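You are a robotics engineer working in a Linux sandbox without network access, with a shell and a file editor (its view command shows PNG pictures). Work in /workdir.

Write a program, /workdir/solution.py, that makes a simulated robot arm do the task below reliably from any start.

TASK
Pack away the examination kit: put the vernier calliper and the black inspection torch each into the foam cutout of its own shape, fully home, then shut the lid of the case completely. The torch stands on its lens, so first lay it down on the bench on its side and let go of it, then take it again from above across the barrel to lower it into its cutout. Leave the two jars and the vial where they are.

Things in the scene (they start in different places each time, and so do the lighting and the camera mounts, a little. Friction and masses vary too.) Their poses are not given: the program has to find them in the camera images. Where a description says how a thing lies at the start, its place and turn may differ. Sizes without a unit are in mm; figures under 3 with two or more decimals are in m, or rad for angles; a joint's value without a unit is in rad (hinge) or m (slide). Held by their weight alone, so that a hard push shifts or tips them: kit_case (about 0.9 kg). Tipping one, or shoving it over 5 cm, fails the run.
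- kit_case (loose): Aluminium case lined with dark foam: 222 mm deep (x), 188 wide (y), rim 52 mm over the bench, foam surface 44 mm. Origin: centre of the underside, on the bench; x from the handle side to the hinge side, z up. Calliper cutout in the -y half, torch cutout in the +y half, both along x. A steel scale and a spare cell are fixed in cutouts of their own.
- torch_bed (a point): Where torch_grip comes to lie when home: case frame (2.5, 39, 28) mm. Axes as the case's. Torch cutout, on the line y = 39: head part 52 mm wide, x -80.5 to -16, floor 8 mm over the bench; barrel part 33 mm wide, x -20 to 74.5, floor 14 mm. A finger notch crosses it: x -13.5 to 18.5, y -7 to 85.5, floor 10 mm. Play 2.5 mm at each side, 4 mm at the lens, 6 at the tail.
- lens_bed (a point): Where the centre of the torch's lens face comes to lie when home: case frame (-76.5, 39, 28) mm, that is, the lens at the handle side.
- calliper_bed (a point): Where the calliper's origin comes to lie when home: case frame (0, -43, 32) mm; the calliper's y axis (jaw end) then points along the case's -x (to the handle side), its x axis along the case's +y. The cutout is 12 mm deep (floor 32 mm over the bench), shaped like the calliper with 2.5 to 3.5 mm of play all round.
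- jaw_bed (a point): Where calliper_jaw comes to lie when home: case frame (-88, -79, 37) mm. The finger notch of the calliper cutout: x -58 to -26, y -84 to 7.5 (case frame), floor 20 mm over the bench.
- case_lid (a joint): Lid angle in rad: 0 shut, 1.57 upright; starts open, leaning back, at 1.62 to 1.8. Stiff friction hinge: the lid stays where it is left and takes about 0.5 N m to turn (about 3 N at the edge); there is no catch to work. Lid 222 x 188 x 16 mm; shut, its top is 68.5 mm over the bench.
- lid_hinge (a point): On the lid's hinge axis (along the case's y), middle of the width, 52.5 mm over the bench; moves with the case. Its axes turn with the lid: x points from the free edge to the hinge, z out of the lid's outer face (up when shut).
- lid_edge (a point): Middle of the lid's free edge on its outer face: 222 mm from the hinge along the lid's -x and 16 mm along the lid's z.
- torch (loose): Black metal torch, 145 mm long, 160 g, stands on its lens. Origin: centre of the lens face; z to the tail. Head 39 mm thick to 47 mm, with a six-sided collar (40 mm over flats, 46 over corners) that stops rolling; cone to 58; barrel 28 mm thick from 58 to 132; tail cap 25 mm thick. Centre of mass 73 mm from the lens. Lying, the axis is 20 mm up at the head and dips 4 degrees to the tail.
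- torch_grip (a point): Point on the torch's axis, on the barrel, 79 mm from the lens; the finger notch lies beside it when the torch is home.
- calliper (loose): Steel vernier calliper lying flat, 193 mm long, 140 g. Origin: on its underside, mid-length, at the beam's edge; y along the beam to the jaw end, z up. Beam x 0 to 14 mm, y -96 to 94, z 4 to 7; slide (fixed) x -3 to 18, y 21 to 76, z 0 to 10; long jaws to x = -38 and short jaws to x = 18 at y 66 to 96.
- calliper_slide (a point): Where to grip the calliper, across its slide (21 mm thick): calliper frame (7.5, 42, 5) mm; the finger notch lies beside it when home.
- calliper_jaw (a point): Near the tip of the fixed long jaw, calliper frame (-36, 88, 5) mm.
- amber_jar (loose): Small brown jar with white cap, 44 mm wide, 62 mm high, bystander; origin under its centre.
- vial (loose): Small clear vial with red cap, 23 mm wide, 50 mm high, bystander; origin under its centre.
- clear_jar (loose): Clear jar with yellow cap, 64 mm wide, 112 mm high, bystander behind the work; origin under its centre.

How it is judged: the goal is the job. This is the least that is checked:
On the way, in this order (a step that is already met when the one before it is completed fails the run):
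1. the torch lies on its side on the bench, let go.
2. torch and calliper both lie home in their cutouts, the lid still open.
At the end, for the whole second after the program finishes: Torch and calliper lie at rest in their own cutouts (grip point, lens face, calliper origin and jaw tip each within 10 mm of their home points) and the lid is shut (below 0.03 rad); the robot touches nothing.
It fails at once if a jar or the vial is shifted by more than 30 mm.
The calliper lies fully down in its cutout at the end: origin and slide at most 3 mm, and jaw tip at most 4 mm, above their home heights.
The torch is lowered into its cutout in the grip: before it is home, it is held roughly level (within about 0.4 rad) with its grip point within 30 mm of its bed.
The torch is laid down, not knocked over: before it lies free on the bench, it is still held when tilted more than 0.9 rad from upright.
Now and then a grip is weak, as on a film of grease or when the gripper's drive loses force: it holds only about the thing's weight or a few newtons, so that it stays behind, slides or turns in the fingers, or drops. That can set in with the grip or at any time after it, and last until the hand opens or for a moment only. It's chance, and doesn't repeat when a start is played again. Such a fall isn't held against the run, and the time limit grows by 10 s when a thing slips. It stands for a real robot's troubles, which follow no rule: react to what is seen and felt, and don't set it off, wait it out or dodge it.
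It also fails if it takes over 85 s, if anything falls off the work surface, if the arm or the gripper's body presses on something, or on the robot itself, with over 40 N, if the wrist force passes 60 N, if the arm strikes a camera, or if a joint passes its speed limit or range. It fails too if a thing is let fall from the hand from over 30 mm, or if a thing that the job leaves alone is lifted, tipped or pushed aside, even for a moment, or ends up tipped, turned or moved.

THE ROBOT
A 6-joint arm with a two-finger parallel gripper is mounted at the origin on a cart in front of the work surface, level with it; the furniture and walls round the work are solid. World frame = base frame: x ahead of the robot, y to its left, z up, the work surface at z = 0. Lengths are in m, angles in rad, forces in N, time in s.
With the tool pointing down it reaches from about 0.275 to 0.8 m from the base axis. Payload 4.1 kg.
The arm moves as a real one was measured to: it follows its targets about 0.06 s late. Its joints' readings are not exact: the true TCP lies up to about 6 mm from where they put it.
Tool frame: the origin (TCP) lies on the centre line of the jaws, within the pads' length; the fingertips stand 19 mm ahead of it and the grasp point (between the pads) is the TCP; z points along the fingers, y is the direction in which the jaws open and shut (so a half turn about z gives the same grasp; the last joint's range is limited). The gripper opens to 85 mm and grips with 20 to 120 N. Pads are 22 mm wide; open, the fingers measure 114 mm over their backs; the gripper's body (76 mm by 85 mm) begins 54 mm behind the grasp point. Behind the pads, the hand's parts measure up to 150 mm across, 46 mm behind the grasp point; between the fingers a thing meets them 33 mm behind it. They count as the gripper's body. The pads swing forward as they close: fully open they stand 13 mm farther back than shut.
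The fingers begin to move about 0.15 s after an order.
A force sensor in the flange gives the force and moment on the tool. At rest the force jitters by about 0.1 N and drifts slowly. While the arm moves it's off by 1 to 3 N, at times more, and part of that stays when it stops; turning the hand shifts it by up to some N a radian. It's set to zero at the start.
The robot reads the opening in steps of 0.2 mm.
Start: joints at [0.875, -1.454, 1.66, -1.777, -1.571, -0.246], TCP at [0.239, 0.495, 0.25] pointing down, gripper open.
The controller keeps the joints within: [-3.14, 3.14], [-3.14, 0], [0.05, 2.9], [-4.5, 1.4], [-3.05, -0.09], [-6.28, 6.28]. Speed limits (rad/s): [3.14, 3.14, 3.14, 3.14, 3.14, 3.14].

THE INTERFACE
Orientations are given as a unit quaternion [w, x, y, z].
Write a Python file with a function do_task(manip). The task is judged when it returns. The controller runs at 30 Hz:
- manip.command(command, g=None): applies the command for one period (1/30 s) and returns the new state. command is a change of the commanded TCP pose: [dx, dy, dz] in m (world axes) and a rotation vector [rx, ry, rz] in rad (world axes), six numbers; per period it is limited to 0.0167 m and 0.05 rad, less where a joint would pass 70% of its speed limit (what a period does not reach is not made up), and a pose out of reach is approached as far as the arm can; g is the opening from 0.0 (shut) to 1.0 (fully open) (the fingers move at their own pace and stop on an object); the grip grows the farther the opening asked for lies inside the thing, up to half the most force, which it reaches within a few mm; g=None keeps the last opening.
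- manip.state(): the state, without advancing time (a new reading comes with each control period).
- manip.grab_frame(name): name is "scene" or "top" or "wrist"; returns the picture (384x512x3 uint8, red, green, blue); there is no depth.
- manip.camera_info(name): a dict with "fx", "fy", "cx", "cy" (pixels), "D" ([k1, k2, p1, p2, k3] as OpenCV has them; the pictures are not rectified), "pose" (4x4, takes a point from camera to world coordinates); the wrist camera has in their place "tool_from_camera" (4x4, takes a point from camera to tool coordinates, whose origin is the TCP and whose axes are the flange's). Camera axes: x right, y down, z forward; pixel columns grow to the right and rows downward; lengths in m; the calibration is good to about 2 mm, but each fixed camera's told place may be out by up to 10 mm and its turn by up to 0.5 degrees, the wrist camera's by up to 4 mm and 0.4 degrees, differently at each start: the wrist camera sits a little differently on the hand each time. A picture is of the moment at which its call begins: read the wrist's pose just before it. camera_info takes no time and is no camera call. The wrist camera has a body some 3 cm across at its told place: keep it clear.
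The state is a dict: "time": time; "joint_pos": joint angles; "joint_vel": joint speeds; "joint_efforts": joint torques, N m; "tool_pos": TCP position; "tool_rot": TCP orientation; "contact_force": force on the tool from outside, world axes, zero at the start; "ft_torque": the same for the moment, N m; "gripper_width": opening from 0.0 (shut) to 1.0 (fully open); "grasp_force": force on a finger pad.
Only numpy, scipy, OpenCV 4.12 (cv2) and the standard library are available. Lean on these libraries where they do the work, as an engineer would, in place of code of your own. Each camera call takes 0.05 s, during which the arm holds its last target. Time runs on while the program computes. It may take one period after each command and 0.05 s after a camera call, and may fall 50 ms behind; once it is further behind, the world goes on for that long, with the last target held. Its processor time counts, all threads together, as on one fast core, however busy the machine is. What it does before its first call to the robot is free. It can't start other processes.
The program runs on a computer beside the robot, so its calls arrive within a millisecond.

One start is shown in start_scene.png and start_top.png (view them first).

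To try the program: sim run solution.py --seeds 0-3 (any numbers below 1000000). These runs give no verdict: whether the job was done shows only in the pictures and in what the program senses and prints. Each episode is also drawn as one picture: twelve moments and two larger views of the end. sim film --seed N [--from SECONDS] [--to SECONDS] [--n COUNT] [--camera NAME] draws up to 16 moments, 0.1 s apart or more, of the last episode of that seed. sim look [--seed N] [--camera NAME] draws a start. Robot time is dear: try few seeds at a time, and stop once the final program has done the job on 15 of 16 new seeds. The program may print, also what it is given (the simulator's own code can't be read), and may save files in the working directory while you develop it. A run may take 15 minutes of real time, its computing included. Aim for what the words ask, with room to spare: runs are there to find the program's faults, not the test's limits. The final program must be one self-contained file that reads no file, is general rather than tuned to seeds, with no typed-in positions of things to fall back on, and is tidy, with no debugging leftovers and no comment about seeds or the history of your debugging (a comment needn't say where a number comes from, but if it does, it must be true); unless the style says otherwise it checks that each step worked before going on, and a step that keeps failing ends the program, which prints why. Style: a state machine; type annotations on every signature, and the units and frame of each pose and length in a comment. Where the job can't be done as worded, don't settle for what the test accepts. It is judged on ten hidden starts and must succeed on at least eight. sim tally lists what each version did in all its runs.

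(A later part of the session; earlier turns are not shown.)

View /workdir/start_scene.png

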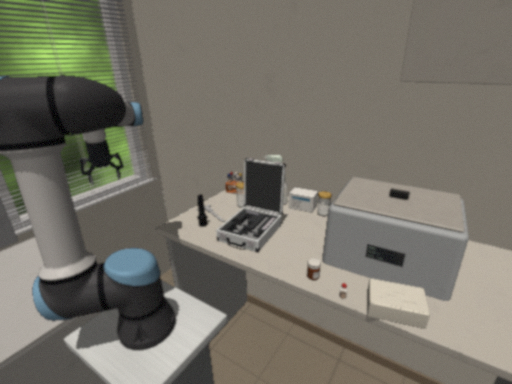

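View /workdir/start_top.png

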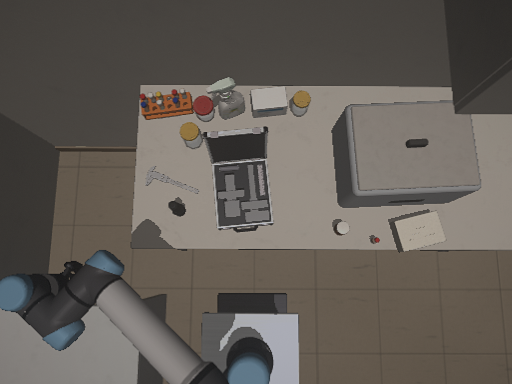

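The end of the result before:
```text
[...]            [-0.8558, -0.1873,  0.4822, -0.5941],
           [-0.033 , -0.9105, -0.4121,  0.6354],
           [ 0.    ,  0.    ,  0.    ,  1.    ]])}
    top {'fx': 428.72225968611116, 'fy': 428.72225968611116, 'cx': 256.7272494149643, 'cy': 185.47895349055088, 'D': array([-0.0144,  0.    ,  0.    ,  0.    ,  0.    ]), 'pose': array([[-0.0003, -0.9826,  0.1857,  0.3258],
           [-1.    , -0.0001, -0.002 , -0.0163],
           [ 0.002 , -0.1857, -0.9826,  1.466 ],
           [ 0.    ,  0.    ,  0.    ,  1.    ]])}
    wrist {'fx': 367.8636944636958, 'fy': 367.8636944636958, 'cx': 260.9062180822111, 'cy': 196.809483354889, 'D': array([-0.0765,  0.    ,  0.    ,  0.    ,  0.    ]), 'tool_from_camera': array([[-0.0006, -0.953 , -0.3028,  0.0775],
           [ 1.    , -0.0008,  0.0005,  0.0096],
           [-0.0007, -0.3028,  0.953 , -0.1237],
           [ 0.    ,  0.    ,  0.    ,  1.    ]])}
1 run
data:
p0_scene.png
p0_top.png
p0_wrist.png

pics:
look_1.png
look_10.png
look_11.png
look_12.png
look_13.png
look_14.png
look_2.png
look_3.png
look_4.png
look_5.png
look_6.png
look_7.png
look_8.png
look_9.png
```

```bash
cd /workdir; cat > dev/a0.py <<'E'
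import numpy as np, cv2
np.set_printoptions(precision=4,suppress=True)
def fk(q,d,a):
    al=[np.pi/2,0,0,np.pi/2,-np.pi/2,0]; T=np.diag([-1.,-1,1,1])
    for i in range(6):
        c,s,ca,sa=np.cos(q[i]),np.sin(q[i]),np.cos(al[i]),np.sin(al[i])
        T=T@np.array([[c,-s*ca,s*sa,a[i]*c],[s,c*ca,-c*sa,a[i]*s],[0,sa,ca,d[i]],[0,0,0,1]])
    return T
q=[ 0.8749, -1.4535,  1.66  , -1.7773, -1.5708, -0.2462]
print(fk(q,[.1625,0,0,.1333,.0997,.0996],[0,-.425,-.3922,0,0,0]))
print(fk(q,[.089159,0,0,.10915,.09465,.0823],[0,-.425,-.39225,0,0,0]))
P=np.array([[-0.0003, -0.9826,  0.1857,  0.3258],[-1.    , -0.0001, -0.002 , -0.0163],[ 0.002 , -0.1857, -0.9826,  1.466 ],[0,0,0,1]])
im=cv2.imread('data/p0_top.png')
X,Y=np.meshgrid(np.arange(1.05,.3,-.001),np.arange(.55,-.55,-.001),indexing='ij')
p=(np.stack([X,Y,0*X],-1)-P[:3,3])@P[:3,:3]
x=p[...,:2]/p[...,2:]; x=x*(1-.0144*(x**2).sum(-1,keepdims=True))*428.72+[256.73,185.48]
o=cv2.remap(im,x.astype('f4'),None,cv2.INTER_CUBIC)
for k in range(4,11): cv2.line(o,(0,1050-100*k),(1100,1050-100*k),(0,255,0),1);cv2.putText(o,str(k/10),(0,1050-100*k),0,.5,(0,255,255))
for k in range(-5,6): cv2.line(o,(550-100*k,0),(550-100*k,750),(0,255,0),1);cv2.putText(o,str(k/10),(550-100*k,740),0,.5,(0,255,255))
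cv2.imwrite('m.png',o)
E
python3 dev/a0.py
```

View /workdir/m.png

```text
[[ 0.9006 -0.4347  0.      0.2396]
 [-0.4347 -0.9006  0.      0.4948]
 [ 0.     -0.     -1.      0.4046]
 [ 0.      0.      0.      1.    ]]
[[ 0.9006 -0.4347  0.      0.2549]
 [-0.4347 -0.9006  0.      0.4754]
 [ 0.     -0.     -1.      0.3485]
 [ 0.      0.      0.      1.    ]]
```

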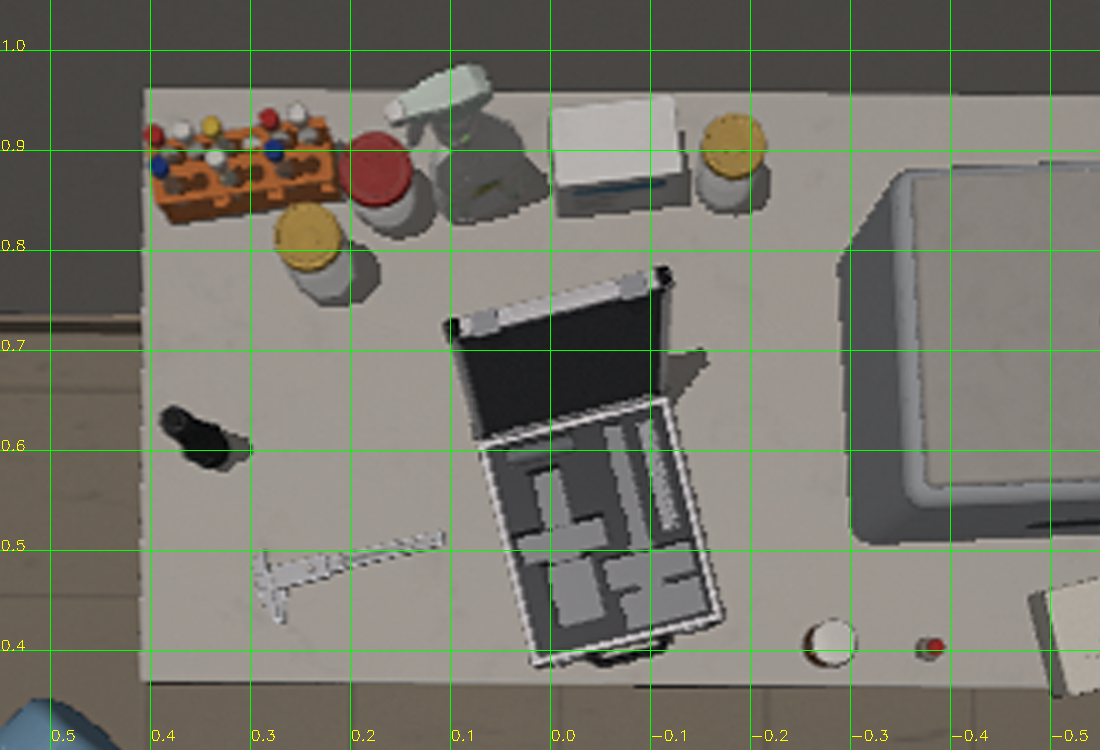

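```bash
cd /workdir; cat > dev/p1.py <<'E'
import numpy as np, cv2, pickle, os, time
from scipy.spatial.transform import Rotation as Ro
def rot(s): w,x,y,z=s['tool_rot']; return Ro.from_quat([x,y,z,w])
def down(yaw): return Ro.from_euler('z',yaw)*Ro.from_euler('x',np.pi)
def do_task(m):
    log=[];tr=[]
    s=m.state(); c=[s['tool_pos'].copy(),rot(s)]
    def snap(n):
        s=m.state(); log.append(dict(name=n,s=s,info=m.camera_info(n),im=m.grab_frame(n)))
    def move(p,R,g=None):
        p=np.array(p);p0,R0=c; rv=(R*R0.inv()).as_rotvec()
        n=int(max(np.linalg.norm(p-p0)/.0150,np.linalg.norm(rv)/.048)*1.5)+4
        u=np.linspace(0,1,n+1);u=np.diff(u*u*(3-2*u))
        for d in u: tr.append(m.command(np.r_[(p-p0)*d,rv*d],g))
        for i in range(9): tr.append(m.command(np.zeros(6)))
        c[:]=[p,R]
        print(np.round((m.state()['tool_pos']-p)*1e3,2))
    snap('top');snap('scene');snap('wrist')
    move([.47,.27,.27],down(np.pi)); snap('wrist');snap('top')
    move([.62,.27,.27],down(np.pi)); snap('wrist')
    move([.47,-.03,.27],down(np.pi)); snap('wrist')
    move([.45,-.03,.17],down(np.pi)); snap('wrist')
    move([.45,-.03,.17],down(np.pi),.5);move(*c); snap('wrist')
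    move([.45,-.03,.17],down(np.pi),0);move(*c); snap('wrist')
    k=len([f for f in os.listdir('data') if f.startswith('s1_')])
    pickle.dump((log,tr),open(f'data/s1_{k}_{int(log[0]["info"]["fx"]*1000)}.pkl','wb'))
E
sim run dev/p1.py --seeds 4-6; ls data
```

```text
seed 4: ran (9.3 s)
  peaks (forces smoothed over 0.04 s; joint_speed as a share of its limit): {'wrist_N': 2.48, 'joint_speed': 0.56}
  printed:
    [0.01 0.   0.02]
    [ 0.01  0.01 -0.04]
    [ 0.01 -0.02  0.01]
    [ 0.01 -0.02  0.01]
    [0.01 0.   0.01]
    [-0.01 -0.   -0.02]
    [-0.01 -0.    0.  ]
    [ 0.01 -0.01  0.02]
seed 5: ran (9.3 s)
  peaks (forces smoothed over 0.04 s; joint_speed as a share of its limit): {'wrist_N': 2.48, 'joint_speed': 0.56}
  printed:
    [ 0.01 -0.01 -0.02]
    [ 0.02 -0.02 -0.03]
    [ 0.01 -0.02  0.02]
    [ 0.01 -0.01 -0.03]
    [-0.01  0.   -0.03]
    [ 0.   -0.   -0.01]
    [ 0.02 -0.01 -0.01]
    [ 0.01 -0.02  0.  ]
seed 6: ran (9.3 s)
  peaks (forces smoothed over 0.04 s; joint_speed as a share of its limit): {'wrist_N': 2.48, 'joint_speed': 0.56}
  printed:
    [-0.01  0.02  0.01]
    [ 0.01 -0.   -0.02]
    [-0.02  0.01  0.  ]
    [-0.01  0.02 -0.01]
    [-0.    0.01 -0.01]
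    [-0.    0.03 -0.02]
    [-0.02 -0.01 -0.  ]
    [-0.    0.01 -0.  ]
seed 4 drawn, picture: /workdir/pics/film_4_4.png
seed 5 drawn, picture: /workdir/pics/film_4_5.png
seed 6 drawn, picture: /workdir/pics/film_4_6.png
3 run
p0_scene.png
p0_top.png
p0_wrist.png
s1_0_428722.pkl
s1_1_428722.pkl
s1_2_428722.pkl
```

```bash
cd /workdir; cat > dev/a1.py <<'E'
import numpy as np, cv2, pickle,glob
np.set_printoptions(precision=4,suppress=True)
rows=[]
for f in sorted(glob.glob('data/s1_*')):
    log,tr=pickle.load(open(f,'rb'))
    print(log[0]['info']);print(log[2]['info']); print([l['s']['gripper_width'] for l in log],[l['s']['contact_force'] for l in log])
    rows.append(np.vstack([log[i]['im'] for i in (3,5,7,9)]))
cv2.imwrite('m.png',np.hstack(rows)[...,::-1])
print([round(t['gripper_width'],2) for t in tr[-60:]])
E
python3 dev/a1.py
```

View /workdir/m.png

```text
{'fx': 428.72225968611116, 'fy': 428.72225968611116, 'cx': 256.7272494149643, 'cy': 185.47895349055088, 'D': array([-0.0144,  0.    ,  0.    ,  0.    ,  0.    ]), 'pose': array([[-0.0223, -0.9808,  0.1936,  0.2993],
       [-0.9998,  0.0218, -0.0048, -0.0284],
       [ 0.0005, -0.1937, -0.9811,  1.4844],
       [ 0.    ,  0.    ,  0.    ,  1.    ]])}
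{'fx': 367.8636944636958, 'fy': 367.8636944636958, 'cx': 260.9062180822111, 'cy': 196.809483354889, 'D': array([-0.0765,  0.    ,  0.    ,  0.    ,  0.    ]), 'tool_from_camera': array([[-0.0006, -0.953 , -0.3028,  0.0775],
       [ 1.    , -0.0008,  0.0005,  0.0096],
       [-0.0007, -0.3028,  0.953 , -0.1237],
       [ 0.    ,  0.    ,  0.    ,  1.    ]])}
[1.0001405152224825, 1.0001405152224825, 1.0001405152224825, 1.0001405152224825, 1.0001405152224825, 1.0001405152224825, 1.0001405152224825, 1.0001405152224825, 0.5000702576112412, 0.0] [array([0., 0., 0.]), array([-0.2322, -0.0189,  0.1474]), array([ 0.0577,  0.0715, -0.0679]), array([-1.1324, -4.2942,  0.1345]), array([-1.0834, -4.3689,  0.2225]), array([-1.0049, -4.6115, -0.2587]), array([-0.4171, -3.8645,  0.0081]), array([-0.6739, -4.0217,  0.1103]), array([-0.8509, -4.1096,  0.1226]), array([-0.7122, -4.0539,  0.1344])]
{'fx': 428.72225968611116, 'fy': 428.72225968611116, 'cx': 256.7272494149643, 'cy': 185.47895349055088, 'D': array([-0.0144,  0.    ,  0.    ,  0.    ,  0.    ]), 'pose': array([[-0.0351, -0.9817,  0.1874,  0.3236],
       [-0.9994,  0.034 , -0.009 , -0.0279],
       [ 0.0025, -0.1876, -0.9822,  1.4532],
       [ 0.    ,  0.    ,  0.    ,  1.    ]])}
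{'fx': 367.8636944636958, 'fy': 367.8636944636958, 'cx': 260.9062180822111, 'cy': 196.809483354889, 'D': array([-0.0765,  0.    ,  0.    ,  0.    ,  0.    ]), 'tool_from_camera': array([[-0.0006, -0.953 , -0.3028,  0.0775],
       [ 1.    , -0.0008,  0.0005,  0.0096],
       [-0.0007, -0.3028,  0.953 , -0.1237],
       [ 0.    ,  0.    ,  0.    ,  1.    ]])}
[1.0001405152224825, 1.0001405152224825, 1.0001405152224825, 1.0001405152224825, 1.0001405152224825, 1.0001405152224825, 1.0001405152224825, 1.0001405152224825, 0.5000702576112412, 0.0] [array([0., 0., 0.]), array([-0.0291,  0.0198, -0.0783]), array([-0.0952, -0.0315, -0.0204]), array([5.3238, 0.6311, 0.2303]), array([5.5637, 0.5817, 0.2033]), array([ 5.724 ,  0.5903, -0.1093]), array([ 5.79  ,  0.7452, -0.0841]), array([5.5674, 0.4336, 0.0259]), array([5.5696, 0.2287, 0.0951]), array([ 5.819 ,  0.4689, -0.0373])]
{'fx': 428.72225968611116, 'fy': 428.72225968611116, 'cx': 256.7272494149643, 'cy': 185.47895349055088, 'D': array([-0.0144,  0.    ,  0.    ,  0.    ,  0.    ]), 'pose': array([[ 0.0251, -0.9835,  0.1789,  0.3053],
       [-0.9997, -0.025 ,  0.0032, -0.0461],
       [ 0.0014, -0.1789, -0.9839,  1.4881],
       [ 0.    ,  0.    ,  0.    ,  1.    ]])}
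{'fx': 367.8636944636958, 'fy': 367.8636944636958, 'cx': 260.9062180822111, 'cy': 196.809483354889, 'D': array([-0.0765,  0.    ,  0.    ,  0.    ,  0.    ]), 'tool_from_camera': array([[-0.0006, -0.953 , -0.3028,  0.0775],
       [ 1.    , -0.0008,  0.0005,  0.0096],
       [-0.0007, -0.3028,  0.953 , -0.1237],
       [ 0.    ,  0.    ,  0.    ,  1.    ]])}
[1.0001405152224825, 1.0001405152224825, 1.0001405152224825, 1.0001405152224825, 1.0001405152224825, 1.0001405152224825, 1.0001405152224825, 1.0001405152224825, 0.5000702576112412, 0.0] [array([0., 0., 0.]), array([-0.1308,  0.003 ,  0.0789]), array([-0.0548, -0.1125,  0.0807]), array([-5.4321, -3.597 , -0.087 ]), array([-5.5598, -3.577 , -0.0778]), array([-5.7889, -3.7917, -0.2026]), array([-5.4259, -3.4403,  0.0457]), array([-5.463 , -3.5129, -0.0118]), array([-5.2666, -3.5174, -0.2503]), array([-5.3718, -3.5823,  0.2031])]
[1.0, 1.0, 1.0, 1.0, 1.0, 1.0, 1.0, 1.0, 1.0, 1.0, 1.0, 1.0, 0.98, 0.94, 0.88, 0.83, 0.78, 0.72, 0.66, 0.61, 0.54, 0.51, 0.5, 0.5, 0.5, 0.5, 0.5, 0.5, 0.5, 0.5, 0.5, 0.5, 0.5, 0.5, 0.5, 0.5, 0.5, 0.5, 0.48, 0.43, 0.37, 0.31, 0.26, 0.2, 0.14, 0.08, 0.02, 0.0, 0.0, 0.0, 0.0, 0.0, 0.0, 0.0, 0.0, 0.0, 0.0, 0.0, 0.0, 0.0]
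```

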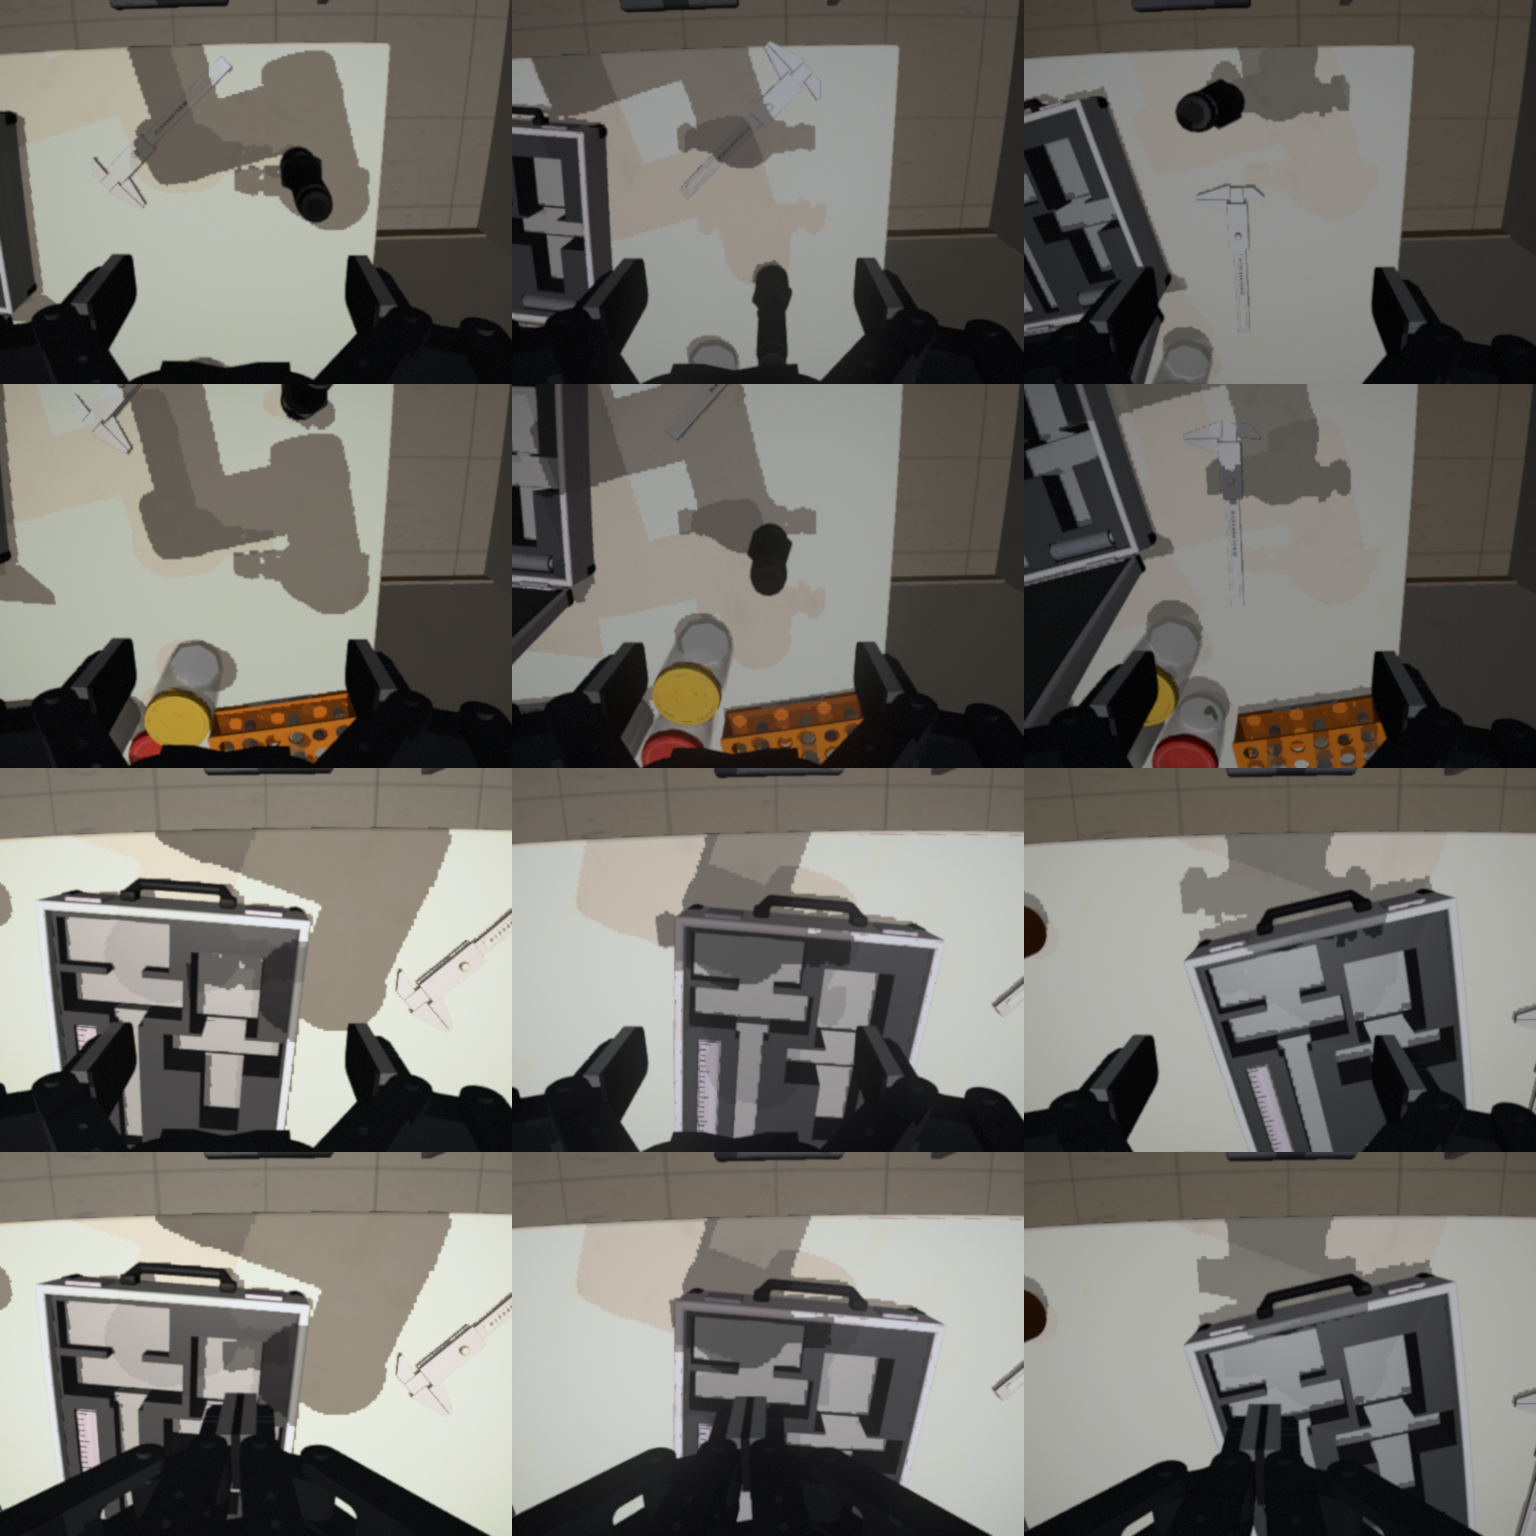

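```bash
cd /workdir; cat > dev/u.py <<'E'
import numpy as np, cv2, pickle,glob
from scipy.spatial.transform import Rotation as Ro
np.set_printoptions(precision=4,suppress=True,linewidth=150)
def pose(l):
    i=l['info']
    if 'pose' in i: return i['pose']
    w,x,y,z=l['s']['tool_rot'];T=np.eye(4);T[:3,:3]=Ro.from_quat([x,y,z,w]).as_matrix();T[:3,3]=l['s']['tool_pos']
    return T@i['tool_from_camera']
def proj(l,P,T=None):
    T=pose(l) if T is None else T;i=l['info'];p=(P-T[:3,3])@T[:3,:3];x=p[...,:2]/p[...,2:]
    return x*(1+i['D'][0]*(x**2).sum(-1,keepdims=True))*i['fx']+[i['cx'],i['cy']]
def back(l,uv,z):
    i=l['info'];K=np.array([[i['fx'],0,i['cx']],[0,i['fy'],i['cy']],[0,0,1]])
    x=cv2.undistortPoints(np.array(uv,float).reshape(-1,1,2),K,i['D'])[:,0];T=pose(l)
    d=np.c_[x,np.ones(len(x))]@T[:3,:3].T
    return T[:3,3]+d*((z-T[2,3])/d[:,2])[:,None]
def rect(l,o,yaw,xr,yr,z,res,T=None):
    X,Y=np.meshgrid(np.arange(xr[0],xr[1],res),np.arange(yr[1],yr[0],-res))
    c,s=np.cos(yaw),np.sin(yaw)
    P=np.stack([o[0]+c*X-s*Y,o[1]+s*X+c*Y,z+0*X],-1)
    return cv2.remap(l['im'],proj(l,P,T).astype('f4'),None,cv2.INTER_CUBIC)
E
cat > dev/a2.py <<'E'
from u import *
L=[pickle.load(open(f,'rb'))[0] for f in sorted(glob.glob('data/s1_*'))]
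z=lambda im,x,y,w,h,k:cv2.resize(im[y:y+h,x:x+w],None,fx=k,fy=k,interpolation=cv2.INTER_CUBIC)
a=np.hstack([z(L[0][3]['im'],80,40,170,180,3),z(L[1][3]['im'],150,30,170,180,3),z(L[2][3]['im'],130,165,170,180,3)])
g=lambda im:(255*(im/255.)**.55).astype('u1')
b=np.hstack([z(L[0][7]['im'],342,150,170,180,3),g(z(L[0][9]['im'],150,204,170,180,3)),g(z(L[2][7]['im'],20,204,170,180,3))])
c=np.hstack([z(L[0][0]['im'],130,130,170,140,3),z(L[1][0]['im'],130,130,170,140,3),z(L[2][0]['im'],130,130,170,140,3)])
cv2.imwrite('m.png',np.vstack([a,b,c])[...,::-1])
cv2.imwrite('m2.png',np.vstack([g(z(L[i][6]['im'],0,40,512,300,2.5)) for i in (0,2)])[...,::-1])
E
PYTHONPATH=dev python3 dev/a2.py
```

View /workdir/m.png

View /workdir/m2.png

```text
Traceback (most recent call last):
  File "/workdir/dev/a2.py", line 1, in <module>
    from u import *
  File "/workdir/dev/u.py", line 1, in <module>
    import numpy as np, cv2, pickle,glob
ModuleNotFoundError: No module named 'cv2'
```

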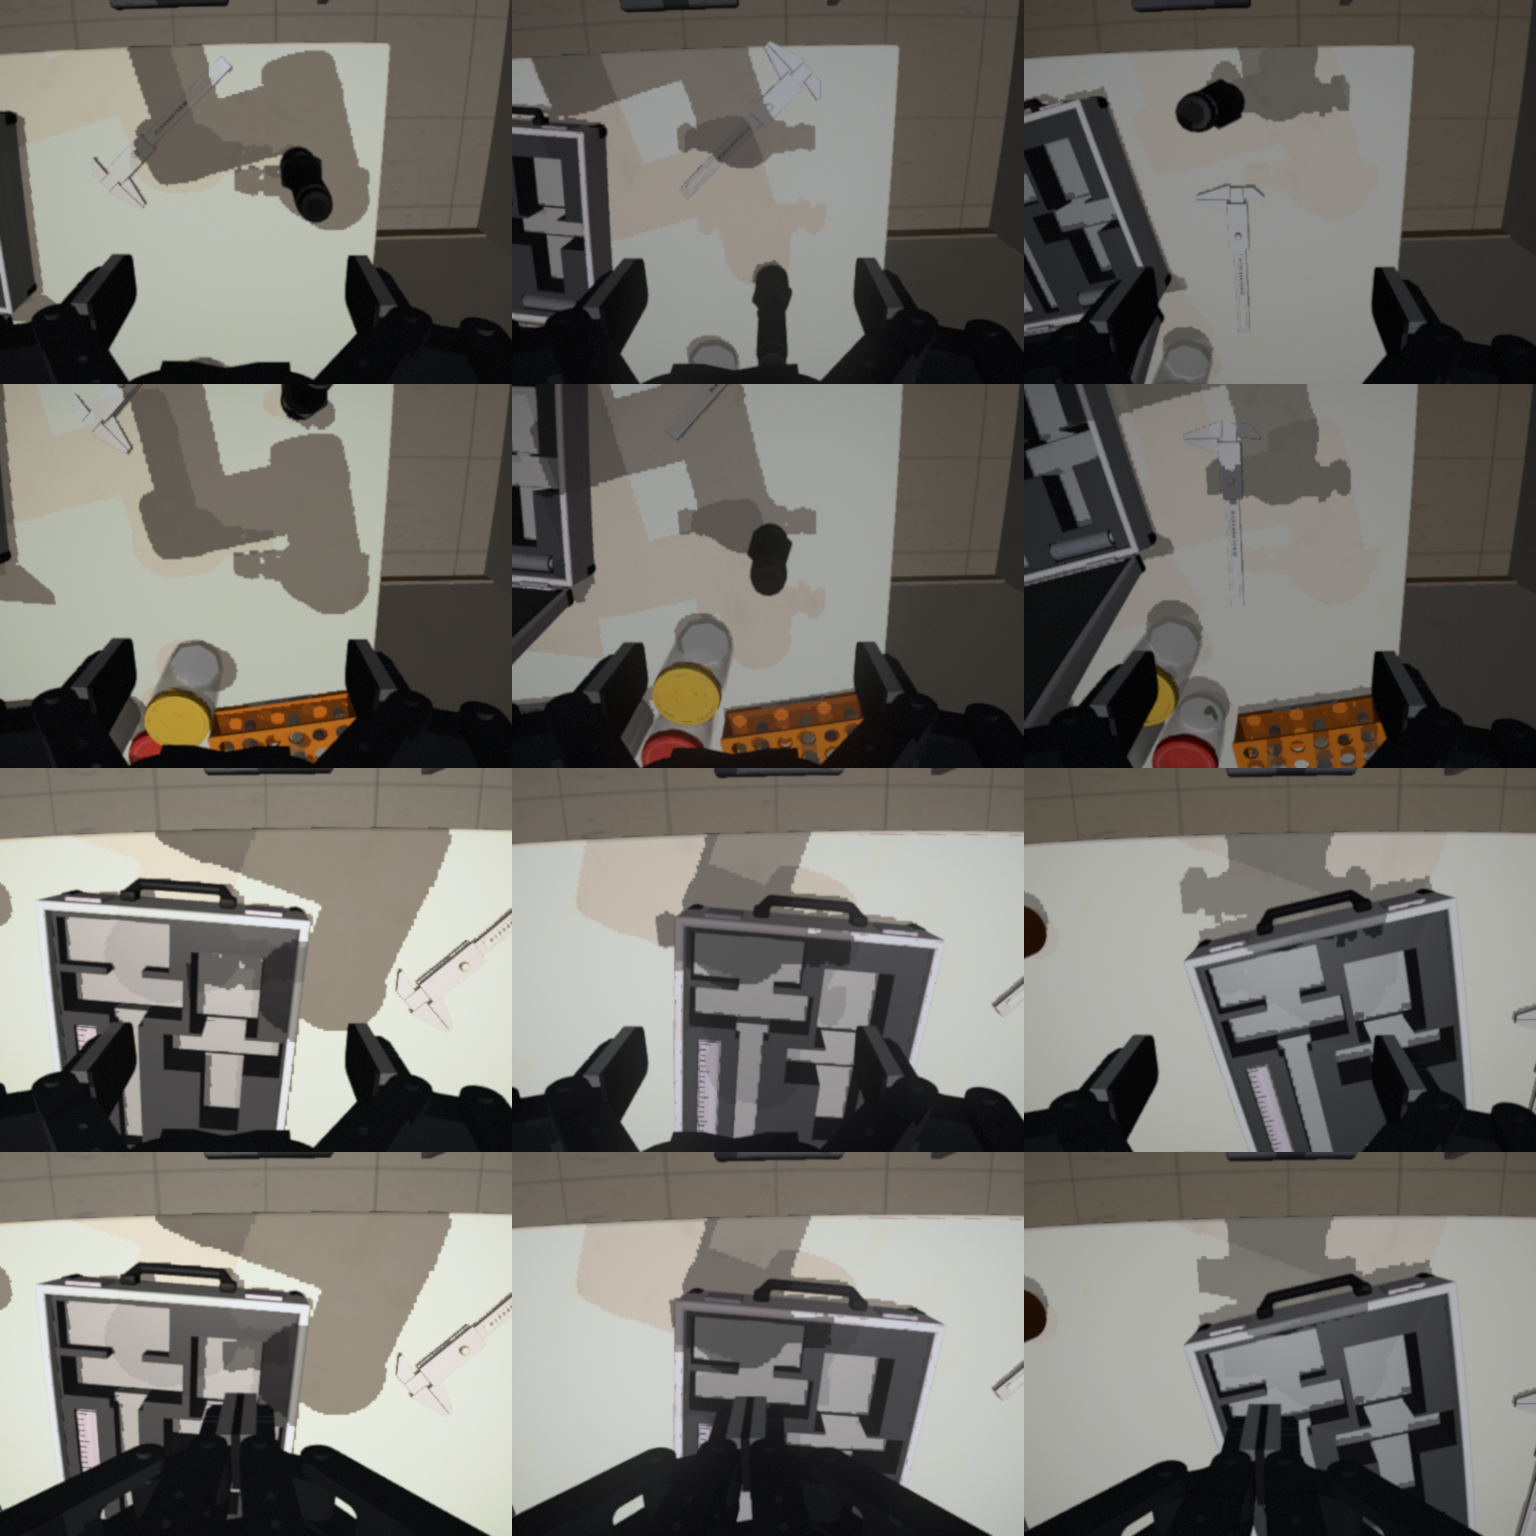

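```text
The path /workdir/m2.png does not exist. Please provide a valid path.
```

```bash
cd /workdir; python3 dev/a2.py
```

View /workdir/m.png

View /workdir/m2.png

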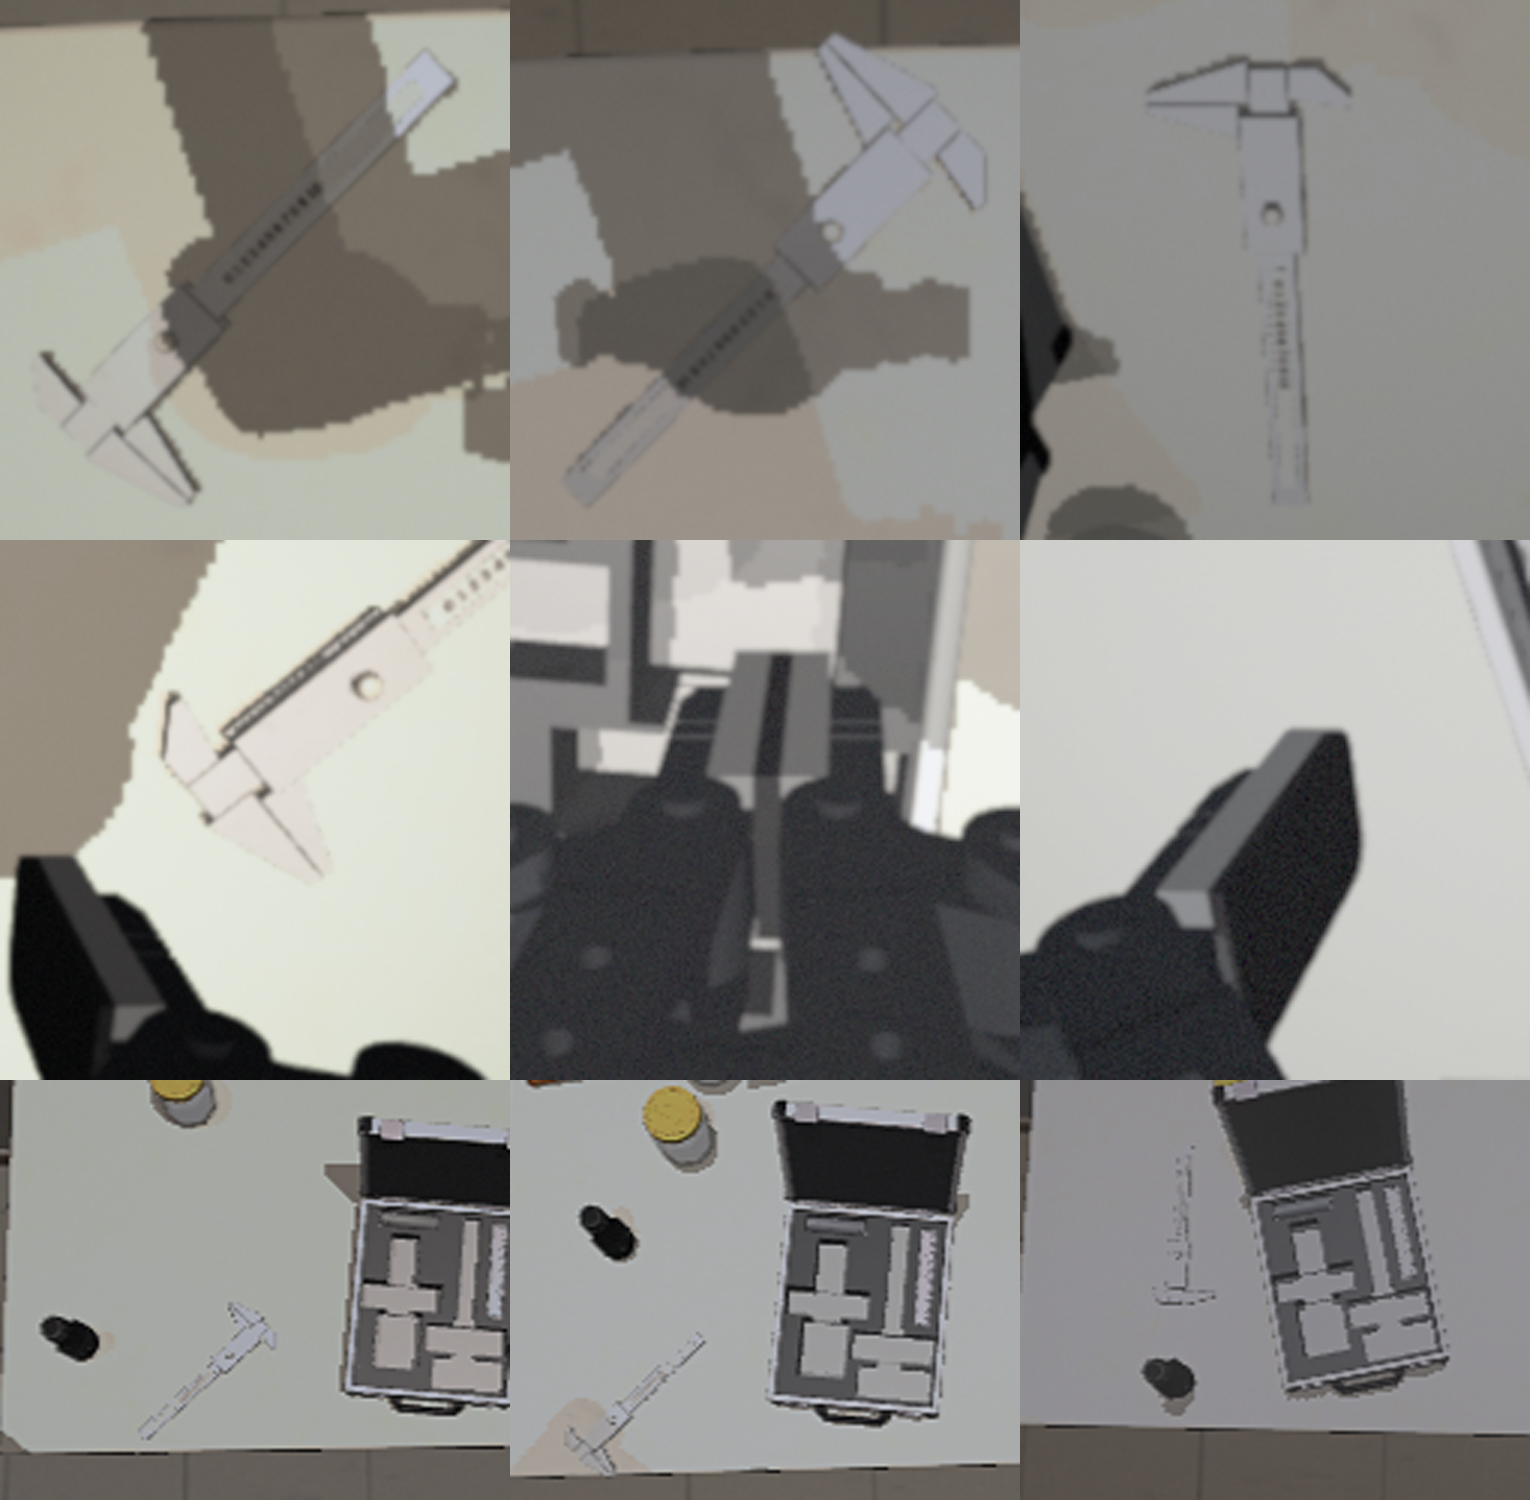

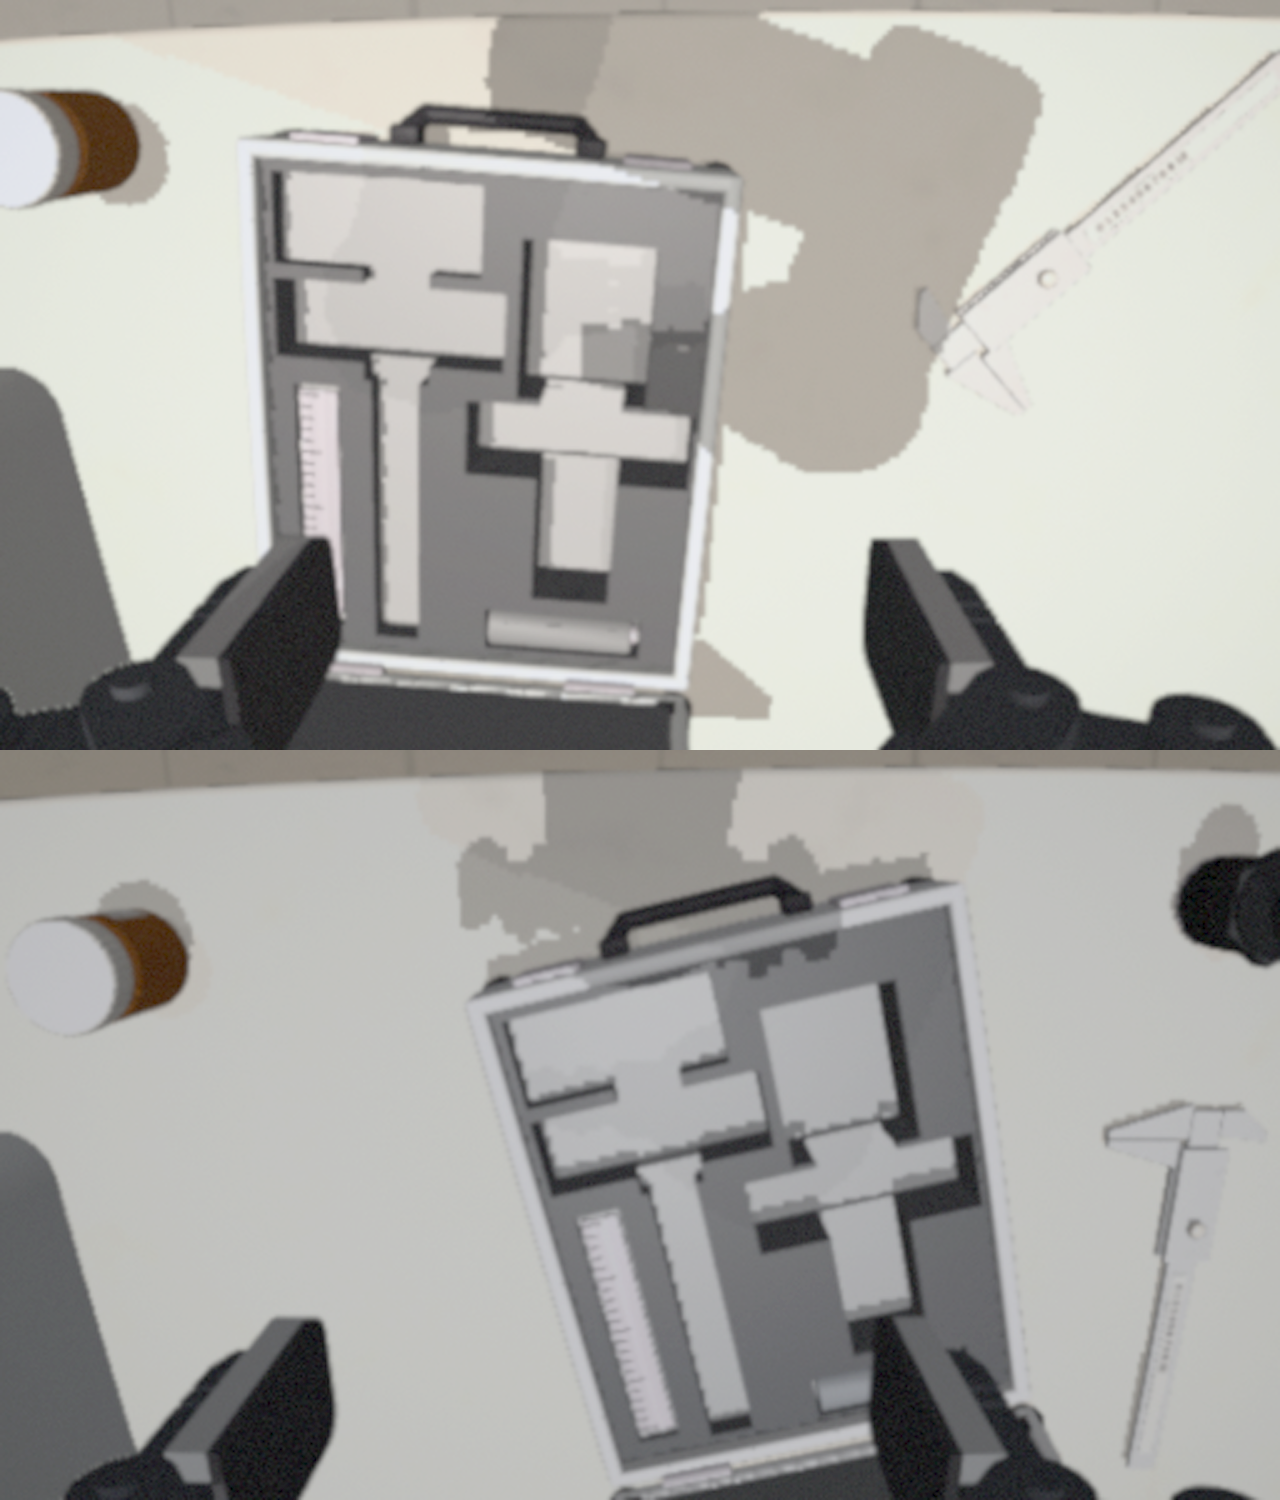

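```bash
cd /workdir; cat > dev/a3.py <<'E'
from u import *
L=[pickle.load(open(f,'rb'))[0] for f in sorted(glob.glob('data/s1_*'))]
def grid(im,xr,yr,res):
    im=(255*(im/im.max())**.7).astype('u1')
    for x in np.arange(np.ceil(xr[0]*100),xr[1]*100):
        u=int((x/100-xr[0])/res);cv2.line(im,(u,0),(u,12),(255,0,0));cv2.putText(im,str(int(x*10)),(u-8,24),0,.35,(255,0,0))
        for y in np.arange(np.ceil(yr[0]*100),yr[1]*100): cv2.circle(im,(u,int((yr[1]-y/100)/res)),1,(255,0,0),-1)
    for y in np.arange(np.ceil(yr[0]*100),yr[1]*100):
        v=int((yr[1]-y/100)/res);cv2.putText(im,str(int(y*10)),(0,v+3),0,.35,(255,0,0))
    return im
l=L[0][6]
uv=np.array([[238,139],[742,176],[690,690]])/2.5+[0,40]-.3
P=back(l,uv,.052);print(P,np.linalg.norm(np.diff(P,axis=0),axis=1))
o=(P[0]+P[2])/2;d=P[2]-P[1];yaw=np.arctan2(d[1],d[0]);print(o,yaw)
xr,yr=(-.125,.125),(-.1,.1)
cv2.imwrite('m.png',grid(rect(l,o,yaw,xr,yr,.044,.0002),xr,yr,.0002)[...,::-1])
out=[]
for l,uv in ((L[1][3],np.array([[945-510,110],[575-510,495]])/3+[150,30]),(L[2][3],np.array([[1267-1020,65],[1290-1020,502]])/3+[130,165]),(L[0][3],np.array([[75,440],[442,65]])/3+[80,40])):
    P=back(l,uv-.33,.007);d=P[0]-P[1];print(np.linalg.norm(d));yaw=np.arctan2(d[1],d[0]);o=P.mean(0)+.007*np.array([-np.sin(yaw),np.cos(yaw),0])
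    xr,yr=(-.11,.11),(-.045,.045)
    out.append(grid(rect(l,o,yaw,xr,yr,.007,.0002),xr,yr,.0002))
cv2.imwrite('m2.png',np.vstack(out)[...,::-1])
E
python3 dev/a3.py
```

View /workdir/m.png

View /workdir/m2.png

```text
[[ 0.4035 -0.172   0.052 ]
 [ 0.4182  0.0123  0.052 ]
 [ 0.6378 -0.0041  0.052 ]] [0.1848 0.2202]
[ 0.5207 -0.088   0.052 ] -0.0743539238422624
0.18903103748632213
0.19151456416031157
0.19026429891609506
```

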